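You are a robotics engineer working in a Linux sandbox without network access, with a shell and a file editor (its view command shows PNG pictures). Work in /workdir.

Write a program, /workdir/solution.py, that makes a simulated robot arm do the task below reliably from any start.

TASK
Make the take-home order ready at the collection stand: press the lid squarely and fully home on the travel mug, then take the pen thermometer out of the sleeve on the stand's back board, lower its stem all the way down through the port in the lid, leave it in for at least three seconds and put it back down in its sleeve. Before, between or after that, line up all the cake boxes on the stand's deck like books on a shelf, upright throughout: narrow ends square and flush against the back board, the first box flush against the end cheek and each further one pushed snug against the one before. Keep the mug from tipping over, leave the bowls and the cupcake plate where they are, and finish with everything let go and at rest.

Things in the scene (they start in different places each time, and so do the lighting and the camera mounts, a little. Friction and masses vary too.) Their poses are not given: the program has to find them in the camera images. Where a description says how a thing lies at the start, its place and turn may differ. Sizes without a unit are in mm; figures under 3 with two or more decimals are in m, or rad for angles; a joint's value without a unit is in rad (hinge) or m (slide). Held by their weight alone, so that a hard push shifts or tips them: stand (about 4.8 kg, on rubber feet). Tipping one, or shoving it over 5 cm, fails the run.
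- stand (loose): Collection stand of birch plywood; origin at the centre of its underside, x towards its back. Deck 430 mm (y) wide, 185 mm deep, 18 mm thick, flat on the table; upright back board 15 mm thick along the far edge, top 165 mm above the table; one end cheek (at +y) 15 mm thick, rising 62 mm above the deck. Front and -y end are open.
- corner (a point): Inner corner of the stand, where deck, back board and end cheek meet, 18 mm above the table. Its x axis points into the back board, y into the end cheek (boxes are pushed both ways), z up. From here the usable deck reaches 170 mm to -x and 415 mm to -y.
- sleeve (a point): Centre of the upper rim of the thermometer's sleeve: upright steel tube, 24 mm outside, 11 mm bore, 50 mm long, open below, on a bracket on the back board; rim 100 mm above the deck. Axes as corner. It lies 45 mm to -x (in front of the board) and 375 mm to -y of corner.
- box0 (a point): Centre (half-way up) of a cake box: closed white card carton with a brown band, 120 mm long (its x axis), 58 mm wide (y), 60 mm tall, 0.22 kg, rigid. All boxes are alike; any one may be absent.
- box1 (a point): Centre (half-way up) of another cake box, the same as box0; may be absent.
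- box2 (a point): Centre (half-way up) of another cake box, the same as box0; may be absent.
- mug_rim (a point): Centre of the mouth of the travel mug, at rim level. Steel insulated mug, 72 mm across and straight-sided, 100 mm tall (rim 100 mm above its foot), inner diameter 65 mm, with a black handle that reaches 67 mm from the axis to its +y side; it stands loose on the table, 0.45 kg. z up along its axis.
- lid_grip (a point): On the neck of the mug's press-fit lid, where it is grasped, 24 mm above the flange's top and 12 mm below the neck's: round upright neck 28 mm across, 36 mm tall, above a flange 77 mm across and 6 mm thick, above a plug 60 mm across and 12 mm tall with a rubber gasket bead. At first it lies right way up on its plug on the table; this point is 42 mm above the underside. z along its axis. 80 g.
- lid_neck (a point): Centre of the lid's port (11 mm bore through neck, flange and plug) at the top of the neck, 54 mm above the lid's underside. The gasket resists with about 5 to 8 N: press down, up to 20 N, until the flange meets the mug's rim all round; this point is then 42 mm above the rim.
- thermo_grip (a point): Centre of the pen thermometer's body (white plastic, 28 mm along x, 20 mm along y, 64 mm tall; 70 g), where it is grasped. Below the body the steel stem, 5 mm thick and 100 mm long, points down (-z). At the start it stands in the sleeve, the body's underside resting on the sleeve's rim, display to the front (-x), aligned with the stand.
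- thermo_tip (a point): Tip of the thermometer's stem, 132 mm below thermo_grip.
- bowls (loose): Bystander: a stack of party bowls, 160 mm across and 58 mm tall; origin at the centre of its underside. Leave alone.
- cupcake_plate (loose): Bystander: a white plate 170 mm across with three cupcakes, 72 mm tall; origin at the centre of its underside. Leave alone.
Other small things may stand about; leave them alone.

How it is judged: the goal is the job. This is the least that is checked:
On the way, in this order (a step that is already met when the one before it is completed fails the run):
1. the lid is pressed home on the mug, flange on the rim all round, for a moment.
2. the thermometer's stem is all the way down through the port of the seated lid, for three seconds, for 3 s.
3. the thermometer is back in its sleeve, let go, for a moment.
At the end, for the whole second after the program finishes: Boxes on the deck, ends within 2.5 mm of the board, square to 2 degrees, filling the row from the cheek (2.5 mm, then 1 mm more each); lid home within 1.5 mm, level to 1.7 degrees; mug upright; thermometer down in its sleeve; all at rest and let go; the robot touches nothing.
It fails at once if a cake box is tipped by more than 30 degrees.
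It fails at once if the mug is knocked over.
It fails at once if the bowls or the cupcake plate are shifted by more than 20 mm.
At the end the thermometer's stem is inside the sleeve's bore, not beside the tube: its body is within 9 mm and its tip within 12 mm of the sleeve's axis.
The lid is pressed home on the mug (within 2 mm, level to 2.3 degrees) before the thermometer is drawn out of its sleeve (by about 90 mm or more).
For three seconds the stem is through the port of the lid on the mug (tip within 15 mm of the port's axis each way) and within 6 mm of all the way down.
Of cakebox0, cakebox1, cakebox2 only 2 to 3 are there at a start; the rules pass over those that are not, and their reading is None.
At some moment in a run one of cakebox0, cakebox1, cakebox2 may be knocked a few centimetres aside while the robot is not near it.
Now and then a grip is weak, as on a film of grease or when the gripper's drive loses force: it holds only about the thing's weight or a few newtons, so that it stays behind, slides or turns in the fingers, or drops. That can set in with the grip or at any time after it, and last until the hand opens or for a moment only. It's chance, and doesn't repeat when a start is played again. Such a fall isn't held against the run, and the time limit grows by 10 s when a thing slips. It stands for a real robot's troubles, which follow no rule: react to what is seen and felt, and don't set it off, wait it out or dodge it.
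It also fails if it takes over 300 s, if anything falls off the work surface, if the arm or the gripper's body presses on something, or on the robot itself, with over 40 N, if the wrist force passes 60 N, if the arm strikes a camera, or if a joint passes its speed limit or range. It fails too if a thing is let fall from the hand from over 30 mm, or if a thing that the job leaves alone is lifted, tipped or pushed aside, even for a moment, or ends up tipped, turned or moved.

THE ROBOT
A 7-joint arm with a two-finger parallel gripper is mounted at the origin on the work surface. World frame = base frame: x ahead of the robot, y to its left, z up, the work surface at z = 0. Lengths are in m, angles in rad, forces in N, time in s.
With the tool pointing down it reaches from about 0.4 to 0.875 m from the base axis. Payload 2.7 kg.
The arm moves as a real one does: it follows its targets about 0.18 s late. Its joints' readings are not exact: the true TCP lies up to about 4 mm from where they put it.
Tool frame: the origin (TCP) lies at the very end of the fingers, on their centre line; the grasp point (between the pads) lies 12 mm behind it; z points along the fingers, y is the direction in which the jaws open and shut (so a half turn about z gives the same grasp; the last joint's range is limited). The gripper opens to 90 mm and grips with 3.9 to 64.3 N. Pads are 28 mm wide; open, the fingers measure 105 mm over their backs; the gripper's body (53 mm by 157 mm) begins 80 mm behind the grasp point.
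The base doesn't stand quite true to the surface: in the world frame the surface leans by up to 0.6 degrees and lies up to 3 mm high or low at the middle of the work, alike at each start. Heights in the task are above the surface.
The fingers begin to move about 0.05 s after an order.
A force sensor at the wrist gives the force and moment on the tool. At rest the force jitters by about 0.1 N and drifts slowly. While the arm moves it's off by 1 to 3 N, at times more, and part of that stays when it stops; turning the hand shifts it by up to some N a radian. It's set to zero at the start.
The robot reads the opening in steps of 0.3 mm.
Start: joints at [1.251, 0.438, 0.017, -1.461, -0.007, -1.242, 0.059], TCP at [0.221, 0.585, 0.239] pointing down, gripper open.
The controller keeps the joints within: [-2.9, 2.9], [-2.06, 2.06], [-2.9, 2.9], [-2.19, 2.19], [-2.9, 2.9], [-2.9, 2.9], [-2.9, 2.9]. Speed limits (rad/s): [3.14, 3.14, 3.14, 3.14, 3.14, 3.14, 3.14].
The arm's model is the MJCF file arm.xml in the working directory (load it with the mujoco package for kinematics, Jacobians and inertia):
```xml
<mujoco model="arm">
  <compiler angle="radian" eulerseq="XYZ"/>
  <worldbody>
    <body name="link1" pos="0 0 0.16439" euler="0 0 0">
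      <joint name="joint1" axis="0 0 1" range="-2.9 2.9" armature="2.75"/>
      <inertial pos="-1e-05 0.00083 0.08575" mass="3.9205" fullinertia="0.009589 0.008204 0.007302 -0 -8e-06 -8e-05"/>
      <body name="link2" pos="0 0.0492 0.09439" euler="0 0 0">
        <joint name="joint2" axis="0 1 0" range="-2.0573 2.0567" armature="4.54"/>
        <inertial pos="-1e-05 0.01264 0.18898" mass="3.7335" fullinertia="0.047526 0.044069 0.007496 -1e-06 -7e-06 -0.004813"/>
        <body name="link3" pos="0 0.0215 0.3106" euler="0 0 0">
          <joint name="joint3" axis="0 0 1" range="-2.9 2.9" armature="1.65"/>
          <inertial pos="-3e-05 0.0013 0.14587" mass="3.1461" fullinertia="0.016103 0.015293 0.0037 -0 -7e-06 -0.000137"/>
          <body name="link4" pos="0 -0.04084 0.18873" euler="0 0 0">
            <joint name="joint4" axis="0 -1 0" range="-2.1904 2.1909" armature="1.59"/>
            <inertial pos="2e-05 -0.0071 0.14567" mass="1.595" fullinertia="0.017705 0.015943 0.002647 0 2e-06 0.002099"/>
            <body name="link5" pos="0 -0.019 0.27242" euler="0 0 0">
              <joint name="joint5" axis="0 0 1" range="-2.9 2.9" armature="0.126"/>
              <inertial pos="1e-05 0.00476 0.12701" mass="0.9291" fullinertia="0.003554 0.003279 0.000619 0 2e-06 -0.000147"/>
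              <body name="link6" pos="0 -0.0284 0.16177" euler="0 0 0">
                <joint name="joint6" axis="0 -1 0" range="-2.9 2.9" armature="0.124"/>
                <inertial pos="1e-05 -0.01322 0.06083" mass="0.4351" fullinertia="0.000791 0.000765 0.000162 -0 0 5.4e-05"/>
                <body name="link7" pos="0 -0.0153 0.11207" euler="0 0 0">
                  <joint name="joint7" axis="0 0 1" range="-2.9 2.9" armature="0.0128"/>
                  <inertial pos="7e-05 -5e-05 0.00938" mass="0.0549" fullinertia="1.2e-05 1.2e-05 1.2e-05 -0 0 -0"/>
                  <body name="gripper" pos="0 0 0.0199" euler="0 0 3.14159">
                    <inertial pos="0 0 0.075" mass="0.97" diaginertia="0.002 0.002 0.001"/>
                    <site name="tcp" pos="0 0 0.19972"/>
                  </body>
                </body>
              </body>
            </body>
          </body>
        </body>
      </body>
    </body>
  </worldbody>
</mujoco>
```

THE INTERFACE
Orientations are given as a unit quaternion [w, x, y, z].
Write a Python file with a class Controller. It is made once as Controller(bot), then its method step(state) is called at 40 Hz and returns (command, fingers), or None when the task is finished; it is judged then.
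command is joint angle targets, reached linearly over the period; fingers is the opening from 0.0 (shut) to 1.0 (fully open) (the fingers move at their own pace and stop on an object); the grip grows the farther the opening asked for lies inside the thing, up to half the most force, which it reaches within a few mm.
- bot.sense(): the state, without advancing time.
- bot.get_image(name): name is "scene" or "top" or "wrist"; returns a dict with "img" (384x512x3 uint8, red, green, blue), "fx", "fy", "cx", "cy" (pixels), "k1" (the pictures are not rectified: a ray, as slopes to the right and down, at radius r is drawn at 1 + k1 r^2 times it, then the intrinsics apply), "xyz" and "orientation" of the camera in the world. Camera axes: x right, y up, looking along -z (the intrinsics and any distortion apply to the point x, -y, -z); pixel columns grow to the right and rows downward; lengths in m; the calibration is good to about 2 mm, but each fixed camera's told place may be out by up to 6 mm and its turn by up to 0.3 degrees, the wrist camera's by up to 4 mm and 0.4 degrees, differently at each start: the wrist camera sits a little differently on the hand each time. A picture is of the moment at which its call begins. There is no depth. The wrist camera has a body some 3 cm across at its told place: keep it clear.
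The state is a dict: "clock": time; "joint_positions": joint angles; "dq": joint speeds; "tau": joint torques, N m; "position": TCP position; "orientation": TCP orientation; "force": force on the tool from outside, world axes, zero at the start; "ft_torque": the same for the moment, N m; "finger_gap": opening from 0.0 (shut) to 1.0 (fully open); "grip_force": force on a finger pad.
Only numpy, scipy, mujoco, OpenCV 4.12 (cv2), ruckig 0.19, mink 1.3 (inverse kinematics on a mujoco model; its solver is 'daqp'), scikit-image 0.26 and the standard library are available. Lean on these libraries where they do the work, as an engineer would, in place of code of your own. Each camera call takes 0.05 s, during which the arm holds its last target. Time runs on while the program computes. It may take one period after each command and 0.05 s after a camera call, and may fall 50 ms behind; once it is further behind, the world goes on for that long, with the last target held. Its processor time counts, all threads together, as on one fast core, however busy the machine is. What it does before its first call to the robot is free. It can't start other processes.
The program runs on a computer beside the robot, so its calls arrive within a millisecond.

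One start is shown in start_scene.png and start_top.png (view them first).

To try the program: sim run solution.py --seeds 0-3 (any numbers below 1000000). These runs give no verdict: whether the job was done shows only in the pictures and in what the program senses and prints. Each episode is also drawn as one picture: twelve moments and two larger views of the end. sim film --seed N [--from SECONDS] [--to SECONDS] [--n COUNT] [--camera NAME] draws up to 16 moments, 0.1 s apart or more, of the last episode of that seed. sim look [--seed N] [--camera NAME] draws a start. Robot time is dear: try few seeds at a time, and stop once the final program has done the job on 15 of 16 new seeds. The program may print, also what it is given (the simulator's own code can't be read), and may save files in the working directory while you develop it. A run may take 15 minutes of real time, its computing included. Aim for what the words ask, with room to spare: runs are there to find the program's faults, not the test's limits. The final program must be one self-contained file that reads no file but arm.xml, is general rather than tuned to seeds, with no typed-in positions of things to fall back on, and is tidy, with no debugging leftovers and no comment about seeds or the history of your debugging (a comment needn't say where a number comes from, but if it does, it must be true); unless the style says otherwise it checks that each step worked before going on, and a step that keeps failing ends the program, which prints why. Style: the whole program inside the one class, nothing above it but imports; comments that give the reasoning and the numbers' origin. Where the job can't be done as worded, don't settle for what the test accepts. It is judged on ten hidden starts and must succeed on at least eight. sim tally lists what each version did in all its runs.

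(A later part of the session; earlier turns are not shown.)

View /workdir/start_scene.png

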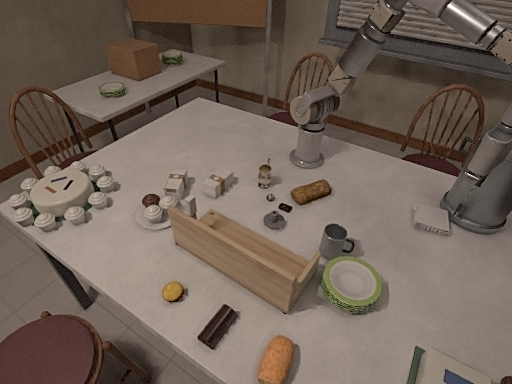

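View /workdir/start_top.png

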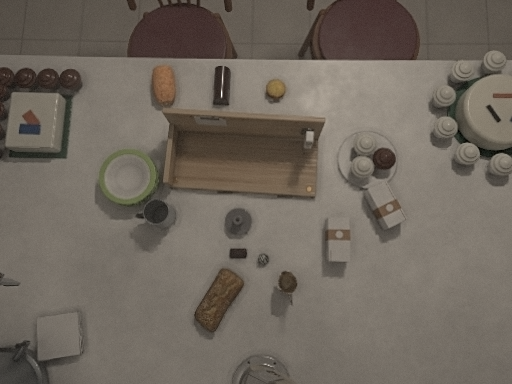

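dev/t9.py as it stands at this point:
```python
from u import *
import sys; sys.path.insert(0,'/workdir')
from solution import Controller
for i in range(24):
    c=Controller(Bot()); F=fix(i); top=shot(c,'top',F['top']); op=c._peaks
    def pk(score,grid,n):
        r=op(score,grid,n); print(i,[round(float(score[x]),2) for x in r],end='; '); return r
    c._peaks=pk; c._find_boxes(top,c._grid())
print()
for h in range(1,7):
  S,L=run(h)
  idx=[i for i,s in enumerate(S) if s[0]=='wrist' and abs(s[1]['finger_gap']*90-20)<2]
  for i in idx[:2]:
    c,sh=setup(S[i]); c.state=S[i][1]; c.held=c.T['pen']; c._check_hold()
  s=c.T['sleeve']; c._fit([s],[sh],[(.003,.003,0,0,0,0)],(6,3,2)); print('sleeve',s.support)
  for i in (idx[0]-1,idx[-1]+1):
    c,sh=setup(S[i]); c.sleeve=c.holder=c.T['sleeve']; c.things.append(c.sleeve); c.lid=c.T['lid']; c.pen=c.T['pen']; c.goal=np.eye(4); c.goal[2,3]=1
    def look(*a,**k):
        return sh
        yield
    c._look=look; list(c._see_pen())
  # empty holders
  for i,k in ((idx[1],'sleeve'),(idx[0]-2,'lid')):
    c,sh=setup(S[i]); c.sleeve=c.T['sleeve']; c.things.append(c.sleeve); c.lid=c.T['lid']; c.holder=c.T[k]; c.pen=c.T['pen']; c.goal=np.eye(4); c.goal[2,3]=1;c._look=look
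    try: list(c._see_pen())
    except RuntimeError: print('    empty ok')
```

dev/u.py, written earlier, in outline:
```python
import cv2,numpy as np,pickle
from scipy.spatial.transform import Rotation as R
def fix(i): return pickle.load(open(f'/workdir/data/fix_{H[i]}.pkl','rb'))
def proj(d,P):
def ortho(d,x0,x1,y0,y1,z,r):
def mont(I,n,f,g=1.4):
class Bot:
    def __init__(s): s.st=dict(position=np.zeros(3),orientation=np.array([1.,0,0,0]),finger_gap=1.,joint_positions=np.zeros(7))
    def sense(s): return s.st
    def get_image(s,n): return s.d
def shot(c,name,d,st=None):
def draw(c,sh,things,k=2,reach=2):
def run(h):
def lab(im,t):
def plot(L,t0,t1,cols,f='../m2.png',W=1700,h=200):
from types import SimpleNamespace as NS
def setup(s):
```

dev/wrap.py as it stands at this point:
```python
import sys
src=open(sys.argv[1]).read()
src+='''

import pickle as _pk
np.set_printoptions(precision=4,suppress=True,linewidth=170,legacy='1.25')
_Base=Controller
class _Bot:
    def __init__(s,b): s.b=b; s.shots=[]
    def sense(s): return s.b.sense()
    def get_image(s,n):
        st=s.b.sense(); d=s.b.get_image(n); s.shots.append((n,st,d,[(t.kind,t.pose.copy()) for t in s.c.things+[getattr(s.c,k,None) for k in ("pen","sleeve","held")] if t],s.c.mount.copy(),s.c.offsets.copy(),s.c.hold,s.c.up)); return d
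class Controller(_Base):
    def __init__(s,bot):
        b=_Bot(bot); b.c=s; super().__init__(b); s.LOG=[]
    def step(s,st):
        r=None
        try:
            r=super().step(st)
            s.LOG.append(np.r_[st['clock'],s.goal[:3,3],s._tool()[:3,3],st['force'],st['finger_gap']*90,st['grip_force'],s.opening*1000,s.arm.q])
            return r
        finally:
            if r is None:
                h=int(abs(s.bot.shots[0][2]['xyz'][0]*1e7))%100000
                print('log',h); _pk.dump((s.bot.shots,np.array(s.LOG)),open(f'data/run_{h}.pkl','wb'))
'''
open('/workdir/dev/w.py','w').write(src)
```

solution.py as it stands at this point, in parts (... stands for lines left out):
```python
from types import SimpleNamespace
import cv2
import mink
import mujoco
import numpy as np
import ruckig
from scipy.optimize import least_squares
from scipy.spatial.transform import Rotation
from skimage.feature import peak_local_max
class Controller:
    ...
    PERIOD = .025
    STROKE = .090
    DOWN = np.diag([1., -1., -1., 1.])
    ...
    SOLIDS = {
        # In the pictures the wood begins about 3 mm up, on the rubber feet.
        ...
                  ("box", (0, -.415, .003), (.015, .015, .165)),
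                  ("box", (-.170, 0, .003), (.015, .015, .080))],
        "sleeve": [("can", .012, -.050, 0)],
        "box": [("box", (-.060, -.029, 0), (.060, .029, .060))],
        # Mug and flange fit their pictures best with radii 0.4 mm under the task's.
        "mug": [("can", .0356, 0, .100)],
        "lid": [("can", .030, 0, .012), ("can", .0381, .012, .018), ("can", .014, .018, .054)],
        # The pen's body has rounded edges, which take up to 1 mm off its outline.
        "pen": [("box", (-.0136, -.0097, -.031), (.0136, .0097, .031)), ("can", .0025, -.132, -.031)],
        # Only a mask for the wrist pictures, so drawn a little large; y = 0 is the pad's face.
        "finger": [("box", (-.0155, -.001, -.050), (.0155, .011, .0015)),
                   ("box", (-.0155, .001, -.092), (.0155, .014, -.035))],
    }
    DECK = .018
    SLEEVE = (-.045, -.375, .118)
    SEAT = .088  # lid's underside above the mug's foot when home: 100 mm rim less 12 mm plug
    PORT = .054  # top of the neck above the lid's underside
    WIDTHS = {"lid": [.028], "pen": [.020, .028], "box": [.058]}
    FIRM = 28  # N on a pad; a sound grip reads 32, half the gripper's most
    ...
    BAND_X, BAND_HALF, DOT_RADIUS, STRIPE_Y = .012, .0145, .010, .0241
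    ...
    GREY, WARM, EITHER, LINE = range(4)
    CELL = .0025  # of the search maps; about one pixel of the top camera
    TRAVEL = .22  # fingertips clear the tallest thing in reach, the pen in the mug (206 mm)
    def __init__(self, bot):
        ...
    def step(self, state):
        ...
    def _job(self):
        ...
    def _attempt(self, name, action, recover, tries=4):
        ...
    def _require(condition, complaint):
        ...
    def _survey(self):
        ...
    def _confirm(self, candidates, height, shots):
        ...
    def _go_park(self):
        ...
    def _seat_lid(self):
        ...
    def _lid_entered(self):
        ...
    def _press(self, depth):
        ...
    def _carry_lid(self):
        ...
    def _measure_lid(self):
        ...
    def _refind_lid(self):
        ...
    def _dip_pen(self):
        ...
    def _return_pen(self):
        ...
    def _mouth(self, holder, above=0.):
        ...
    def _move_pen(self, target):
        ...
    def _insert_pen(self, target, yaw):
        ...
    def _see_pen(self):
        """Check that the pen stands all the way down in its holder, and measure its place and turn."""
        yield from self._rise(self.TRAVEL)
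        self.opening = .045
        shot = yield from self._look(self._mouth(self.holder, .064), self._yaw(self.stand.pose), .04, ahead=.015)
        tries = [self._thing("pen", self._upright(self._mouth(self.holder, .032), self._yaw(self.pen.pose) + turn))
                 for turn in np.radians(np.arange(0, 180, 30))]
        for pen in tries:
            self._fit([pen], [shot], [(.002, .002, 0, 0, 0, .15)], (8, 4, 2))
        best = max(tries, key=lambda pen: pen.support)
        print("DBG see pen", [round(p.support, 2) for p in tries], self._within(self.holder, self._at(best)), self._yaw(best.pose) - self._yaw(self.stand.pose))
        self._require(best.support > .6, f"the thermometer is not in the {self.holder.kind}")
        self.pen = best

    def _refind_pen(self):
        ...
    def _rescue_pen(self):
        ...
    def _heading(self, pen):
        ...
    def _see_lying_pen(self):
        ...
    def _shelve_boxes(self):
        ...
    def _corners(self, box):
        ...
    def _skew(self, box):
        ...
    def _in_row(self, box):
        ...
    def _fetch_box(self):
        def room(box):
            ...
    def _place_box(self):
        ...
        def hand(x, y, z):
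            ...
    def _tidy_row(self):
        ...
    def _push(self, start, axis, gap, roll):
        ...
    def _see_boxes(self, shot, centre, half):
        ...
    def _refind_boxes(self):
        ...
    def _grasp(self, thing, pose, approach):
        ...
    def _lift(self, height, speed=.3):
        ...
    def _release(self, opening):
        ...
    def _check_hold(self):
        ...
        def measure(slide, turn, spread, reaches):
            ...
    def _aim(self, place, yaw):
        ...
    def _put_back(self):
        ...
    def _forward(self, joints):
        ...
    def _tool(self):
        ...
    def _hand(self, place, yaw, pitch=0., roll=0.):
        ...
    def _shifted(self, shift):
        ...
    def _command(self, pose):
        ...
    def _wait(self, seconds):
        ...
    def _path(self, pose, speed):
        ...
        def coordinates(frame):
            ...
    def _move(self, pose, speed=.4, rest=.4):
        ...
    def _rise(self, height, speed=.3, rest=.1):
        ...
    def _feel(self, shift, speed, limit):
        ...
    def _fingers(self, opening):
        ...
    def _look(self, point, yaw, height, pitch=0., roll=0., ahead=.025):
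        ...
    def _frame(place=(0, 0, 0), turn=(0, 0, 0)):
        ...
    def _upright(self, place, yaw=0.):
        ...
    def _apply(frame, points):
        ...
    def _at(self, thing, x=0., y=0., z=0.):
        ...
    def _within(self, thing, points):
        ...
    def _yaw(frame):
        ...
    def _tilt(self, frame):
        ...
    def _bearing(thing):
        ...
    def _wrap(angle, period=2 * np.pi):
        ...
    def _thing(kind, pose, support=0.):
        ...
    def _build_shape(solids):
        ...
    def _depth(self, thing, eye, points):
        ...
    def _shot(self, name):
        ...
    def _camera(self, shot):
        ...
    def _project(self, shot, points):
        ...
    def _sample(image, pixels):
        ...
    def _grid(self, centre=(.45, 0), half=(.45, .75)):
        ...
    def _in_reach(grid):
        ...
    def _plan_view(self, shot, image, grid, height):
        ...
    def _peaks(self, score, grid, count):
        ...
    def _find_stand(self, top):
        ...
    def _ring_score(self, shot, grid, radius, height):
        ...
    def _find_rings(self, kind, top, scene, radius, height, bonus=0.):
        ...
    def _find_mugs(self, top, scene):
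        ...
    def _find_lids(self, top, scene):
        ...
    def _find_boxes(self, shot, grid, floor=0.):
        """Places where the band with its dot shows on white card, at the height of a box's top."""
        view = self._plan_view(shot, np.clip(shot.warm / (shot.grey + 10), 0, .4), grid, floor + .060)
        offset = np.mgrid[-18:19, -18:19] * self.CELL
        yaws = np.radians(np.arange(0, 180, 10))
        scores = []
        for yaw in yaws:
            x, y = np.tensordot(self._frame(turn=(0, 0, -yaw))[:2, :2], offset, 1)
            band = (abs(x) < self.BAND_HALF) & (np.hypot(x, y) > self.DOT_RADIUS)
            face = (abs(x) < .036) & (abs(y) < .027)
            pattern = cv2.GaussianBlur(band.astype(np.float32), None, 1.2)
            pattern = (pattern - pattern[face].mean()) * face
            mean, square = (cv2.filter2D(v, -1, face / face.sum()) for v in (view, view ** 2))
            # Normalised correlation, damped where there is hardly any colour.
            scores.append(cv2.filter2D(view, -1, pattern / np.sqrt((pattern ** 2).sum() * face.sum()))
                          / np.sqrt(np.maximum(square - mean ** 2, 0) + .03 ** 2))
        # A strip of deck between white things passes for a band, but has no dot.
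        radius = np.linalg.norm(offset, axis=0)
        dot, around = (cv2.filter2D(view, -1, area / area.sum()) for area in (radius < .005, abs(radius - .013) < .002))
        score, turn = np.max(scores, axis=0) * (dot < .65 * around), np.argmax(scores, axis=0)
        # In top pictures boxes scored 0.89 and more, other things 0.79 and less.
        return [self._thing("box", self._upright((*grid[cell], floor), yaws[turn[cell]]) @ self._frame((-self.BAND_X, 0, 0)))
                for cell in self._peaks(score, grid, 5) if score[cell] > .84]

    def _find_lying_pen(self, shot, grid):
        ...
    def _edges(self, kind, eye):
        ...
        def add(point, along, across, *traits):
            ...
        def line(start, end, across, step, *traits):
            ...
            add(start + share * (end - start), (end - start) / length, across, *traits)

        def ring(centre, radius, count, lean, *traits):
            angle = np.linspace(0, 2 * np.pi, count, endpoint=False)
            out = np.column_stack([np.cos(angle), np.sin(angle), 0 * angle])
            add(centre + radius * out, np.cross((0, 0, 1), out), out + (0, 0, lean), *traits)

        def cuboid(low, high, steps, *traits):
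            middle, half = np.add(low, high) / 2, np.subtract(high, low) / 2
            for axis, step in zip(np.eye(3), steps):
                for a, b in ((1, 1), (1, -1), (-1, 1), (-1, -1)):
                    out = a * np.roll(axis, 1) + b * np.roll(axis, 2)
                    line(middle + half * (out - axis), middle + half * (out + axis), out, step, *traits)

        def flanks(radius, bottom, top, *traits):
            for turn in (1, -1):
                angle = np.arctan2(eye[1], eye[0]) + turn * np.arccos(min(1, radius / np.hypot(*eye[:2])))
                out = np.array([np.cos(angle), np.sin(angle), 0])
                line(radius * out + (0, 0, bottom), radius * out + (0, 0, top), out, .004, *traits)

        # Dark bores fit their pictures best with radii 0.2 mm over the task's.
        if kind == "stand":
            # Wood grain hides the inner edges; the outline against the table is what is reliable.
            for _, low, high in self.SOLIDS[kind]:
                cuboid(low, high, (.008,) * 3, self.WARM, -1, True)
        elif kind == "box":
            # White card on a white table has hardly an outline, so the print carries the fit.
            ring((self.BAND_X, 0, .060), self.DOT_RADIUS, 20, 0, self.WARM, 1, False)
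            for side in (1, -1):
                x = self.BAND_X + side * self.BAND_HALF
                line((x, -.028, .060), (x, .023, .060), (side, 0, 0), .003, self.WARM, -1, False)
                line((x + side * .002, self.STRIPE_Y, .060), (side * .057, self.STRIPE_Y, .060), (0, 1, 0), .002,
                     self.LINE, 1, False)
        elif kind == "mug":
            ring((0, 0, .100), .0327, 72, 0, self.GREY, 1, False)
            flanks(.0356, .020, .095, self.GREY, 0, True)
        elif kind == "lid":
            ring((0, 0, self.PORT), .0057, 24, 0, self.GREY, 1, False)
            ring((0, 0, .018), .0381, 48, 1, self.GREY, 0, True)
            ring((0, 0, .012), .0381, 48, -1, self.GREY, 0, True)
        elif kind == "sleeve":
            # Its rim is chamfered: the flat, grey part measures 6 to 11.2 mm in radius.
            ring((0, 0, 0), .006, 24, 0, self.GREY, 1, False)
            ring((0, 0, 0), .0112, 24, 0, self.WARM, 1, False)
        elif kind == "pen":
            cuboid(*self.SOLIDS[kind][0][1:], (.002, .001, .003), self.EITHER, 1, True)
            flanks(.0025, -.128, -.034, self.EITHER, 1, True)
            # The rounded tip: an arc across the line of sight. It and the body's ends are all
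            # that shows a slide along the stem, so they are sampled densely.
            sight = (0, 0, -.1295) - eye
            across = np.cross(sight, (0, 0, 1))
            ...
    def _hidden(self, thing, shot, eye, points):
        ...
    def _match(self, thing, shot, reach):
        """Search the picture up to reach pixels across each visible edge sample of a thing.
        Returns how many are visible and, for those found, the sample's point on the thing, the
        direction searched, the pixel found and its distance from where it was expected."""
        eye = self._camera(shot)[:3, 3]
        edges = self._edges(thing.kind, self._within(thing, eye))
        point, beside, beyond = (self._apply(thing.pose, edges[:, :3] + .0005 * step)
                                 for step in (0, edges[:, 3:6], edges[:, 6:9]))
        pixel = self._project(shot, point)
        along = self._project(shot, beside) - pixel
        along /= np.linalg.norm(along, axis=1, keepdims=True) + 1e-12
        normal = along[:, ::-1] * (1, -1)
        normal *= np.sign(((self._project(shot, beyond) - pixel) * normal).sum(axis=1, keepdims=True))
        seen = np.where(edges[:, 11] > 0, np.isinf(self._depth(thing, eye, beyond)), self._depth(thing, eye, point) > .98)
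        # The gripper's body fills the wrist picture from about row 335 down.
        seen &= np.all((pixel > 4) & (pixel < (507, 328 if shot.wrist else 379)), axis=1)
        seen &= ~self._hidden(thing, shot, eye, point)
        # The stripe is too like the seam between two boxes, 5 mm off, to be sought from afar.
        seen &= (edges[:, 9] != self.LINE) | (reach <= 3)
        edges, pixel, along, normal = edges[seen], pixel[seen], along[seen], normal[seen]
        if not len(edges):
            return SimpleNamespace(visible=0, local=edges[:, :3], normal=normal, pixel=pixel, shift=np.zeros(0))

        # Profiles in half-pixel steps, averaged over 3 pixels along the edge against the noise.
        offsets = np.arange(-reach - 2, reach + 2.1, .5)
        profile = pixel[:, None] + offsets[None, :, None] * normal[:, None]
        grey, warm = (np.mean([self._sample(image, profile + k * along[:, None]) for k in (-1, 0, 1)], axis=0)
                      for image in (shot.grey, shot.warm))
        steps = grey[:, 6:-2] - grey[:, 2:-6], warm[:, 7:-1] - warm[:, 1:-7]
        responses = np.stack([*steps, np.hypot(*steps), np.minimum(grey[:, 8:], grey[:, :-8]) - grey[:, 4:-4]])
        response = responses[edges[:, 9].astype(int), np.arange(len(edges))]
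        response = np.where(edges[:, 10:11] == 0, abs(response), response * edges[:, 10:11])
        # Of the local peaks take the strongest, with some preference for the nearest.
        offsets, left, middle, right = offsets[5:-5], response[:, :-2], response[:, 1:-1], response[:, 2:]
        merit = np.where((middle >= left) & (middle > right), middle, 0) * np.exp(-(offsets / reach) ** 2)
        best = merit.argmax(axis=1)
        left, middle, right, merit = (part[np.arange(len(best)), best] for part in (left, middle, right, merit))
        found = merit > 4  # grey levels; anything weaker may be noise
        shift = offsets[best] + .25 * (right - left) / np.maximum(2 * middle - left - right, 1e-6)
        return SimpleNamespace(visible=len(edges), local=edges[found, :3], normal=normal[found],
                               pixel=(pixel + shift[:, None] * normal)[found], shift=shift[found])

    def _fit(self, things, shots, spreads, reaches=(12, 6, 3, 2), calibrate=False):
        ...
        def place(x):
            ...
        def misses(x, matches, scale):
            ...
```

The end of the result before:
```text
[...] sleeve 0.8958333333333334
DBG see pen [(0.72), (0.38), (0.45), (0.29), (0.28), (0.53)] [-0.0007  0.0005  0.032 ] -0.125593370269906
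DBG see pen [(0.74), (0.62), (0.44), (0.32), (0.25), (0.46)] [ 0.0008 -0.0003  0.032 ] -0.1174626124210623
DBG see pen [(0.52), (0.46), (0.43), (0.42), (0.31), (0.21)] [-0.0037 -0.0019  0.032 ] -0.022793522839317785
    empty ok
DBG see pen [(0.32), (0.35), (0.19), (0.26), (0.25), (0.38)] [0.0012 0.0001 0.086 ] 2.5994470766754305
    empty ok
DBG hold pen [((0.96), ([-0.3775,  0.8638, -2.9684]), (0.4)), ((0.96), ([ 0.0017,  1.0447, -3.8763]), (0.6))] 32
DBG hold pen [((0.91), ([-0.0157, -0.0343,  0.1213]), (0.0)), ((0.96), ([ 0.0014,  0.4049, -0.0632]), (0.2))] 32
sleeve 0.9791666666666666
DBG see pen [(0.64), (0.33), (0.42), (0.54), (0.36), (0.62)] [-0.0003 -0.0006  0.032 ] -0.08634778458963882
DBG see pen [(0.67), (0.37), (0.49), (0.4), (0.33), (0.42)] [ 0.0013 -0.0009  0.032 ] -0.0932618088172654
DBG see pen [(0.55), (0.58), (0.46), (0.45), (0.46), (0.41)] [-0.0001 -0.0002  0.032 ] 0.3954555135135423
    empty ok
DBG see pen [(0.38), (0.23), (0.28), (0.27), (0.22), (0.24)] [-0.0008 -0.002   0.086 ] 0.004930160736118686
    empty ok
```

```bash
cd /workdir; cat > dev/ed.py <<'E'
s=open('/workdir/solution.py').read()
def rep(a,b):
    global s
    assert s.count(a)>=1,a
    s=s.replace(a,b)
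def between(a,b,new):
    global s
    i=s.index(a); j=s.index(b,i); s=s[:i]+new+s[j:]
def save(): open('/workdir/solution.py','w').write(s)
E
cd dev; python - <<'E'
from ed import *
between("        # The pen's body has","        # Only a mask",'''        # The body's long edges are rounded, which takes about 0.7 mm off its outline; its top is not.
        "pen": [("box", (-.0133, -.0093, -.032), (.0133, .0093, .030)),
                ("box", (-.014, -.010, .030), (.014, .010, .032)), ("can", .0025, -.132, -.032)],
''')
rep('''            cuboid(*self.SOLIDS[kind][0][1:], (.002, .001, .003), self.EITHER, 1, True)''','''            for _, low, high in self.SOLIDS[kind][:2]:
                cuboid(low, high, (.002, .001, .003), self.EITHER, 1, True)''')
rep('''        found = merit > 4  # grey levels; anything weaker may be noise''','''        # In grey levels; anything weaker may be noise or, where either sign counts, wood grain.
        found = merit > np.where(edges[:, 9] == self.EITHER, 9, 4)''')
rep("boxes scored 0.89 and more, other things 0.79 and less","boxes scored 0.89 and more, other things 0.72 and less")
rep("score[cell] > .84","score[cell] > .8")
save()
E
cd ..; python dev/t9.py | tail -n +2| sed 's/np.float64//g; s/array//g' | grep -v empty
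```

```text
DBG hold pen [((0.9), ([-0.1819,  0.0424, -1.4125]), (0.1)), ((0.9), ([ 0.0003,  0.1384, -1.7837]), (0.2))] 32
DBG hold pen [((0.89), ([-0.0725,  0.0407,  0.3715]), (0.1)), ((0.86), ([-0.0001,  0.0106,  0.4836]), (0.1))] 32
sleeve 1.0
DBG see pen [(0.73), (0.74), (0.33), (0.49), (0.25), (0.33)] [-0.0002 -0.0005  0.032 ] 0.008760202266187133
DBG see pen [(0.82), (0.74), (0.28), (0.48), (0.22), (0.36)] [ 0.0015 -0.0011  0.032 ] -0.002517649832135551
DBG see pen [(0.35), (0.34), (0.29), (0.32), (0.24), (0.18)] [-0.0035 -0.0024  0.032 ] 2.0044216705992872e-05
DBG see pen [(0.21), (0.13), (0.17), (0.12), (0.11), (0.18)] [-0.0005 -0.0021  0.086 ] -0.05489469577880045
DBG hold pen [((0.74), ([-0.2273,  0.3698, -3.3622]), (0.3)), ((0.76), ([ 0.0018,  0.5351, -1.6156]), (2.1))] 32
DBG hold pen [((0.88), ([-0.0077,  0.0926, -0.369 ]), (0.2)), ((0.88), ([ 0.0001,  0.1234, -0.097 ]), (0.2))] 32
sleeve 0.8333333333333334
DBG see pen [(0.6), (0.67), (0.33), (0.33), (0.27), (0.45)] [-0.002  -0.0001  0.032 ] 0.005429005518898761
DBG see pen [(0.62), (0.67), (0.49), (0.5), (0.23), (0.52)] [ 0.0009 -0.0013  0.032 ] 0.012640234849831133
DBG see pen [(0.36), (0.39), (0.21), (0.33), (0.2), (0.13)] [-0.0019 -0.0031  0.032 ] 0.485273955622063
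DBG see pen [(0.23), (0.1), (0.17), (0.17), (0.18), (0.2)] [-0.0008 -0.0023  0.086 ] 0.051997404401654075
DBG hold pen [((0.65), ([-0.1984,  0.4565, -0.8777]), (0.1)), ((0.67), ([ 0.0004,  0.559 , -1.1013]), (0.3))] 32
DBG hold pen [((0.92), ([ 0.0119, -0.0321, -0.6136]), (0.2)), ((0.92), ([ 0.0002, -0.0398, -0.641 ]), (0.3))] 32
sleeve 0.8333333333333334
DBG see pen [(0.82), (0.91), (0.31), (0.48), (0.23), (0.43)] [-0.0001  0.0002  0.032 ] 0.016980997123765336
DBG see pen [(0.64), (0.82), (0.33), (0.51), (0.23), (0.45)] [ 0.0015 -0.0007  0.032 ] 0.02492647336881266
DBG see pen [(0.47), (0.36), (0.28), (0.39), (0.15), (0.22)] [-0.0046 -0.0016  0.032 ] -0.0018653458749840965
DBG see pen [(0.2), (0.17), (0.22), (0.22), (0.17), (0.21)] [-0.0021  0.0037  0.086 ] 1.0073507736705742
DBG hold pen [((0.87), ([-0.1939,  0.3081, -0.8356]), (0.2)), ((0.87), ([ 0.0002,  0.4121, -1.1475]), (0.3))] 32
DBG hold pen [((0.86), ([-0.0208, -0.012 ,  0.4759]), (0.1)), ((0.86), ([-0.0001, -0.0051,  0.4128]), (0.1))] 32
sleeve 0.9791666666666666
DBG see pen [(0.71), (0.58), (0.38), (0.43), (0.29), (0.6)] [-0.0001 -0.0005  0.032 ] -0.06898803044630515
DBG see pen [(0.81), (0.46), (0.39), (0.27), (0.25), (0.55)] [0.0012 0.0001 0.032 ] -0.05554138414188588
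DBG see pen [(0.47), (0.5), (0.35), (0.4), (0.35), (0.37)] [0.0009 0.0009 0.032 ] 0.3627909115290191
DBG see pen [(0.15), (0.14), (0.17), (0.18), (0.16), (0.12)] [-0.0036 -0.0002  0.086 ] 1.5187669109506425
DBG hold pen [((0.97), ([-0.1908,  0.278 ,  0.32  ]), (0.4)), ((0.97), ([0.0001, 0.4174, 0.0149]), (0.5))] 32
DBG hold pen [((0.92), ([-0.1111,  0.1569,  0.8319]), (0.0)), ((0.94), ([-0.0001,  0.2574,  0.672 ]), (0.1))] 32
sleeve 0.8958333333333334
DBG see pen [(0.62), (0.5), (0.35), (0.27), (0.24), (0.41)] [-0.0002  0.0005  0.032 ] -0.13532038543156333
DBG see pen [(0.68), (0.65), (0.39), (0.25), (0.23), (0.43)] [ 0.0016 -0.0003  0.032 ] -0.12178528846912096
DBG see pen [(0.36), (0.34), (0.3), (0.33), (0.27), (0.35)] [-0.0068 -0.0014  0.032 ] -0.008491584034045306
DBG see pen [(0.15), (0.17), (0.16), (0.15), (0.14), (0.17)] [ 0.0036 -0.0026  0.086 ] 0.7320911320385228
DBG hold pen [((0.93), ([-0.3047,  0.4898, -3.2737]), (0.3)), ((0.93), ([ 0.0003,  0.6846, -3.8839]), (0.4))] 32
DBG hold pen [((0.95), ([-0.069 ,  0.1011,  0.2349]), (0.1)), ((0.91), ([-0.0001,  0.1644,  0.1607]), (0.1))] 32
sleeve 0.9791666666666666
DBG see pen [(0.7), (0.5), (0.33), (0.6), (0.25), (0.49)] [ 0.0007 -0.0007  0.032 ] -0.060807880204319445
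DBG see pen [(0.66), (0.41), (0.33), (0.48), (0.23), (0.53)] [ 0.002 -0.001  0.032] -0.061186715341769934
DBG see pen [(0.41), (0.31), (0.32), (0.37), (0.29), (0.27)] [-0.0002 -0.0009  0.032 ] 0.021462536190982283
DBG see pen [(0.18), (0.15), (0.15), (0.2), (0.17), (0.19)] [0.001  0.0013 0.086 ] 1.6191451399994818
```

```bash
cd /workdir; cat > dev/t10.py <<'E'
from u import *
I=[];J=[]
for h in (2,4,5,6):
  S,L=run(h)
  idx=[i for i,s in enumerate(S) if s[0]=='wrist' and abs(s[1]['finger_gap']*90-20)<2]
  i=idx[0]-1
  c,sh=setup(S[i]); c.sleeve=c.holder=c.T['sleeve']; c.things.append(c.sleeve); c.lid=c.T['lid']; c.pen=c.T['pen']; c.goal=np.eye(4); c.goal[2,3]=1
  def look(*a,**k):
        return sh
        yield
  c._look=look; p=c.pen; list(c._see_pen())
  I.append(draw(c,sh,[c.pen],6,2)[880:1480,1100:1550]); J.append(draw(c,sh,[p],6,3)[880:1480,1100:1550])
mont(I+J,4,'/workdir/m.png',1.3)
E
python dev/t10.py >/dev/null
```

View /workdir/m.png

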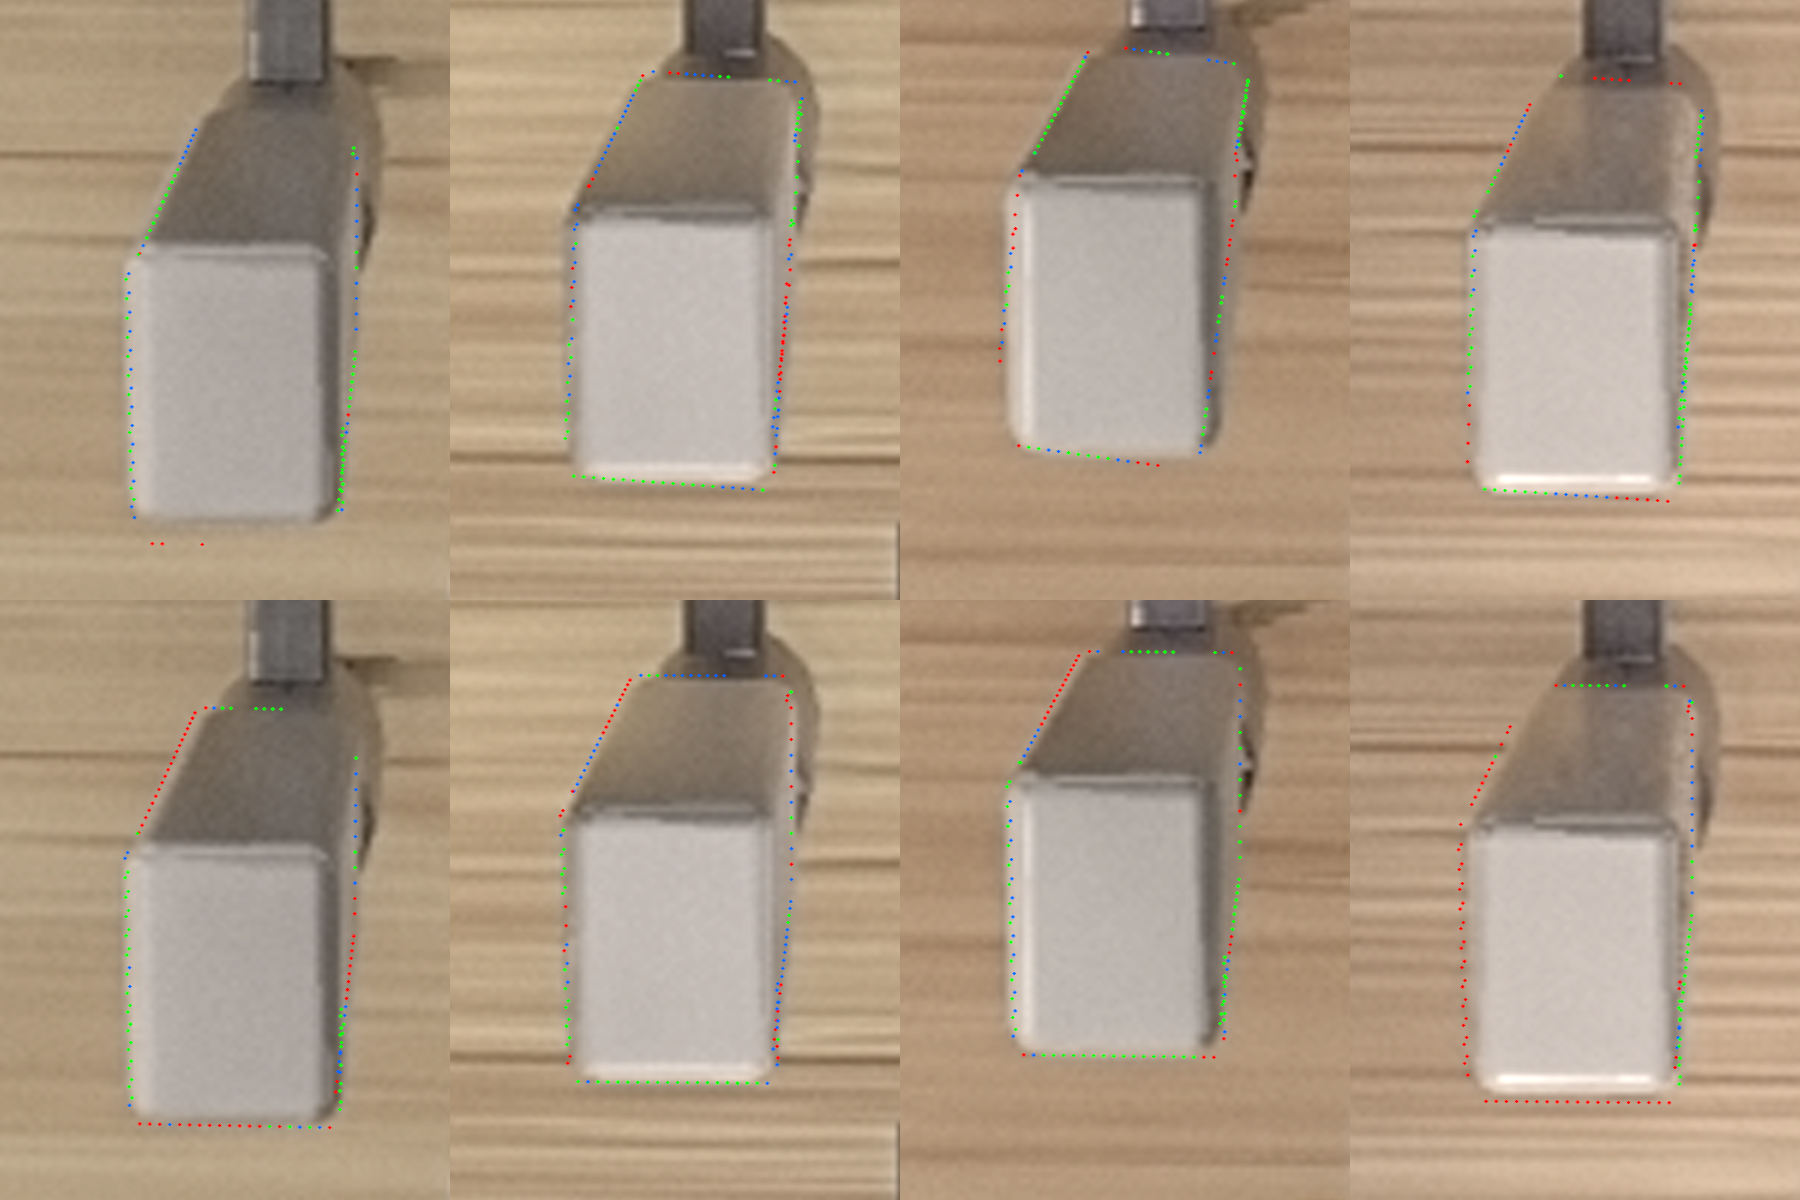

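```bash
cd /workdir/dev; python - <<'E'
from ed import *
between("        # The body's long edges","        # Only a mask",'''        # A little under the body's size, to lie within its rounded edges.
        "pen": [("box", (-.013, -.009, -.031), (.013, .009, .031)), ("can", .0025, -.132, -.031)],
''')
between("        def cuboid(","        def flanks",'''        def cuboid(low, high, rounding, steps, *traits):
            middle, half = np.add(low, high) / 2, np.subtract(high, low) / 2 - rounding
            for axis, step in zip(np.eye(3), steps):
                for a, b in ((1, 1), (1, -1), (-1, 1), (-1, -1)):
                    corner = a * np.roll(axis, 1) + b * np.roll(axis, 2)
                    # An edge is on the outline if the line of sight grazes it, between its two faces.
                    centre = middle + half * corner
                    out = np.cross(axis, centre - eye)
                    out *= np.sign(out @ corner) / np.linalg.norm(out)
                    if min(out * corner) >= 0:
                        centre += rounding * out
                        line(centre - half * axis, centre + half * axis, out, step, *traits)

''')
rep("cuboid(low, high, (.008,) * 3,","cuboid(low, high, 0, (.008,) * 3,")
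rep('''            for _, low, high in self.SOLIDS[kind][:2]:
                cuboid(low, high, (.002, .001, .003), self.EITHER, 1, True)''','''            # The 2.5 mm rounding of its edges is judged from the pictures.
            cuboid((-.014, -.010, -.032), (.014, .010, .032), .0025, (.0015, .001, .003), self.EITHER, 1, True)''')
rep('''        shot = yield from self._look(self._mouth(self.holder, .064), self._yaw(self.stand.pose), .04, ahead=.015)''',
'''        # With the camera (82 mm ahead of the TCP, 20 mm to its right) straight above, only the top shows.
        top = self._mouth(self.holder, .064) + .020 * self.stand.pose[:3, 1]
        shot = yield from self._look(top, self._yaw(self.stand.pose), .03, ahead=.082)''')
rep("self._require(best.support > .6, f\"the thermometer is not in","self._require(best.support > .55, f\"the thermometer is not in")
save()
E
cd ..; python dev/t9.py | tail -n +2| sed 's/np.float64//g; s/array//g' | grep -v empty
cat > dev/drop.py <<'E'

_B2=Controller
class Controller(_B2):
    "dev only: lets go of the pen at chosen spots to exercise the rescue"
    def _job(s):
        s.arm.update(s.state["joint_positions"]); s.goal=s.park=s._tool()
        yield from s._survey()
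        s.lid.pose=s.lid.pose
        for spot in SPOTS:
            yield from s._see_pen()
            yaw=s._yaw(s.stand.pose)
            yield from s._grasp(s.pen,s._hand(s._at(s.pen,z=-.018),yaw),.055)
            yield from s._lift(.28,.15); s.holder=None
            s._check_hold()
            try:
                for k,w in enumerate(s._path(s._hand(s._at(s.stand,*spot,.28),yaw),.4)):
                    yield from s._command(w)
                s.opening=.03; yield from s._wait(.35); s.opening=0
            except RuntimeError as e: print(s.state['clock'],e)
            s.opening=0
            yield from s._wait(1)
            try:
                yield from s._attempt('rescue',s._refind_pen,lambda:s._wait(.1),2)
            except RuntimeError as e:
                print(e); return
            print(s.state['clock'],'rescued')
        yield from s._see_pen()
SPOTS=[(-.26,.12),(-.12,-.15)]
E
python dev/wrap.py solution.py; cat dev/drop.py >> dev/w.py; time sim run dev/w.py --seeds 3 | sed 's/array//g' | cut -c1-250
```

```text
DBG hold pen [((1.0), ([-0.2443,  0.2694, -0.9054]), (0.3)), ((1.0), ([ 0.    ,  0.3977, -1.4739]), (0.4))] 32
DBG hold pen [((1.0), ([-0.0231, -0.0962,  0.3337]), (0.0)), ((1.0), ([-0.0001, -0.0041,  0.4513]), (0.1))] 32
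sleeve 1.0
DBG see pen [(0.97), (0.97), (0.45), (0.29), (0.15), (0.34)] [-0.     -0.0003  0.032 ] -0.017557400315541455
DBG see pen [(0.91), (0.92), (0.47), (0.24), (0.41), (0.36)] [ 0.0008 -0.0007  0.032 ] -0.006290921048582898
DBG see pen [(0.34), (0.32), (0.27), (0.21), (0.22), (0.24)] [-0.0041 -0.0013  0.032 ] 0.26310640870770946
DBG see pen [(0.24), (0.14), (0.19), (0.13), (0.12), (0.28)] [-0.0004  0.0014  0.086 ] 2.678908091363712
DBG hold pen [((0.79), ([-0.255 ,  0.429 , -2.8361]), (0.3)), ((0.84), ([ 0.0009,  0.6519, -3.613 ]), (0.5))] 32
DBG hold pen [((1.0), ([-0.0173,  0.1539, -0.0344]), (0.1)), ((1.0), ([ 0.0002,  0.297 , -0.1539]), (0.1))] 32
sleeve 0.8333333333333334
DBG see pen [(0.66), (0.68), (0.33), (0.21), (0.3), (0.56)] [-0.0024  0.0002  0.032 ] -0.008419462165266837
DBG see pen [(0.67), (0.75), (0.49), (0.18), (0.18), (0.46)] [ 0.0003 -0.0008  0.032 ] 0.006657576967773467
DBG see pen [(0.3), (0.3), (0.24), (0.23), (0.23), (0.16)] [-0.0052 -0.001   0.032 ] 0.1965059815436678
DBG see pen [(0.26), (0.19), (0.14), (0.18), (0.27), (0.32)] [-0.0009  0.001   0.086 ] 2.6078521701221087
DBG hold pen [((0.83), ([-0.2063,  0.5451, -2.5958]), (0.1)), ((0.78), ([ 0.0012,  0.6647, -3.425 ]), (0.2))] 32
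DBG hold pen [((0.98), ([-0.0069, -0.0018, -0.172 ]), (0.2)), ((0.98), ([ 0.0001,  0.0468, -0.369 ]), (0.2))] 32
sleeve 0.8333333333333334
DBG see pen [(1.0), (0.9), (0.32), (0.24), (0.25), (0.59)] [-0.      0.0004  0.032 ] -0.007919496336073188
DBG see pen [(0.83), (0.93), (0.51), (0.24), (0.25), (0.54)] [ 0.001  -0.0005  0.032 ] 0.005567548923489339
DBG see pen [(0.33), (0.45), (0.34), (0.32), (0.14), (0.24)] [-0.0023 -0.002   0.032 ] 0.4622735258354329
DBG see pen [(0.29), (0.26), (0.14), (0.12), (0.22), (0.24)] [ 0.0007 -0.0013  0.086 ] 0.14943913970698017
DBG hold pen [((0.88), ([-0.1086,  0.1488, -0.974 ]), (0.1)), ((0.97), ([ 0.0002,  0.473 , -1.2059]), (0.3))] 32
DBG hold pen [((0.94), ([ 0.0087, -0.0504,  0.5355]), (0.1)), ((0.98), ([-0.0001,  0.2318,  0.6776]), (0.2))] 32
sleeve 0.9791666666666666
DBG see pen [(0.97), (0.69), (0.43), (0.13), (0.25), (0.59)] [-0.0008 -0.0001  0.032 ] -0.02108821878617606
DBG see pen [(0.98), (0.67), (0.45), (0.29), (0.26), (0.55)] [0.0005 0.0001 0.032 ] -0.014343664381924526
DBG see pen [(0.41), (0.57), (0.37), (0.47), (0.33), (0.37)] [-0.0002  0.0002  0.032 ] 0.39727932707255675
DBG see pen [(0.22), (0.19), (0.09), (0.13), (0.14), (0.2)] [-0.0014 -0.0007  0.086 ] -0.0850472735144006
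DBG hold pen [((0.98), ([-0.0654,  0.0627, -0.6573]), (0.4)), ((0.98), ([ 0.0003,  0.3269, -0.8731]), (0.5))] 32
DBG hold pen [((0.98), ([-0.0044, -0.0687,  0.1843]), (0.1)), ((0.98), ([-0.   ,  0.125,  0.188]), (0.1))] 32
sleeve 0.8958333333333334
DBG see pen [(0.83), (0.6), (0.32), (0.27), (0.29), (0.5)] [-0.0008  0.0005  0.032 ] -0.0822267669934176
DBG see pen [(0.76), (0.87), (0.32), (0.27), (0.2), (0.53)] [ 0.0008 -0.0003  0.032 ] -0.015705442057229974
DBG see pen [(0.35), (0.39), (0.34), (0.2), (0.14), (0.3)] [-0.004  -0.0022  0.032 ] 0.4977258760297363
DBG see pen [(0.16), (0.18), (0.07), (0.16), (0.13), (0.24)] [-0.0013  0.0001  0.086 ] 2.646222289801193
DBG hold pen [((1.0), ([-0.3977,  0.6526, -2.4223]), (0.4)), ((1.0), ([ 0.0001,  0.8877, -3.4203]), (0.6))] 32
DBG hold pen [((0.96), ([-0.0104, -0.0614,  0.1784]), (0.0)), ((0.98), ([-0.    , -0.0047,  0.2268]), (0.0))] 32
sleeve 0.9791666666666666
DBG see pen [(0.72), (0.64), (0.29), (0.29), (0.21), (0.67)] [-0.0002 -0.0004  0.032 ] -0.08860801528406653
DBG see pen [(0.69), (0.58), (0.26), (0.27), (0.31), (0.51)] [ 0.0015 -0.0007  0.032 ] -0.07413800641126325
DBG see pen [(0.5), (0.51), (0.45), (0.34), (0.29), (0.31)] [-0.0007  0.0001  0.032 ] 0.3343723322487249
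DBG see pen [(0.31), (0.2), (0.18), (0.19), (0.22), (0.22)] [-0.0008 -0.0017  0.086 ] 0.03859851115363001
seed 3: stopped at 26.40 s: the program stopped with an error, or used up its computing time (26.4 s, 1.72 s of it while the program computed)
  peaks (forces smoothed over 0.04 s; joint_speed as a share of its limit): {'wrist_N': 3.43, 'joint_speed': 0.56}
  printed:
    Traceback (most recent call last):
      File "/workdir/dev/w.py", line 1152, in step
        r=super().step(st)
      File "/workdir/dev/w.py", line 82, in step
        next(self.job)
        ~~~~^^^^^^^^^^
      File "/workdir/dev/w.py", line 1179, in _job
        yield from s._wait(1)
      File "/workdir/dev/w.py", line 683, in _wait
        yield from self._command(self.goal)
      File "/workdir/dev/w.py", line 679, in _command
        raise RuntimeError(f"the {lost.kind} slipped out of the fingers")
    RuntimeError: the pen slipped out of the fingers
    DBG survey [-0.3131 -0.406   0.287 ] [ 0.     -0.9475 -0.0374 -2.2348  3.1825 -1.5755  0.    ] [-0.0031 -0.0018  1.    ] [('stand', ([ 0.7055,  0.1693, -0.0027]), 0.91), ('mug', ([ 0.3853,  0.3585, -0.0036]), 0.94), ('lid', ([ 0.458 ,  0.0492, -0
    DBG see pen [0.9, 0.43, 0.25, 0.37, 0.18, 0.4] [-0.      0.0003  0.032 ] -0.008678278412432176
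    DBG hold pen [(0.97, ([-0.2291,  0.4225, -1.8113]), 0.2), (0.97, ([-0.004 ,  0.5242, -2.4402]), 0.2)] 32
    log 88033
seed 3 drawn, picture: /workdir/pics/film_38_3.png
1 run

real	0m53.270s
user	0m0.046s
sys	0m0.016s
```

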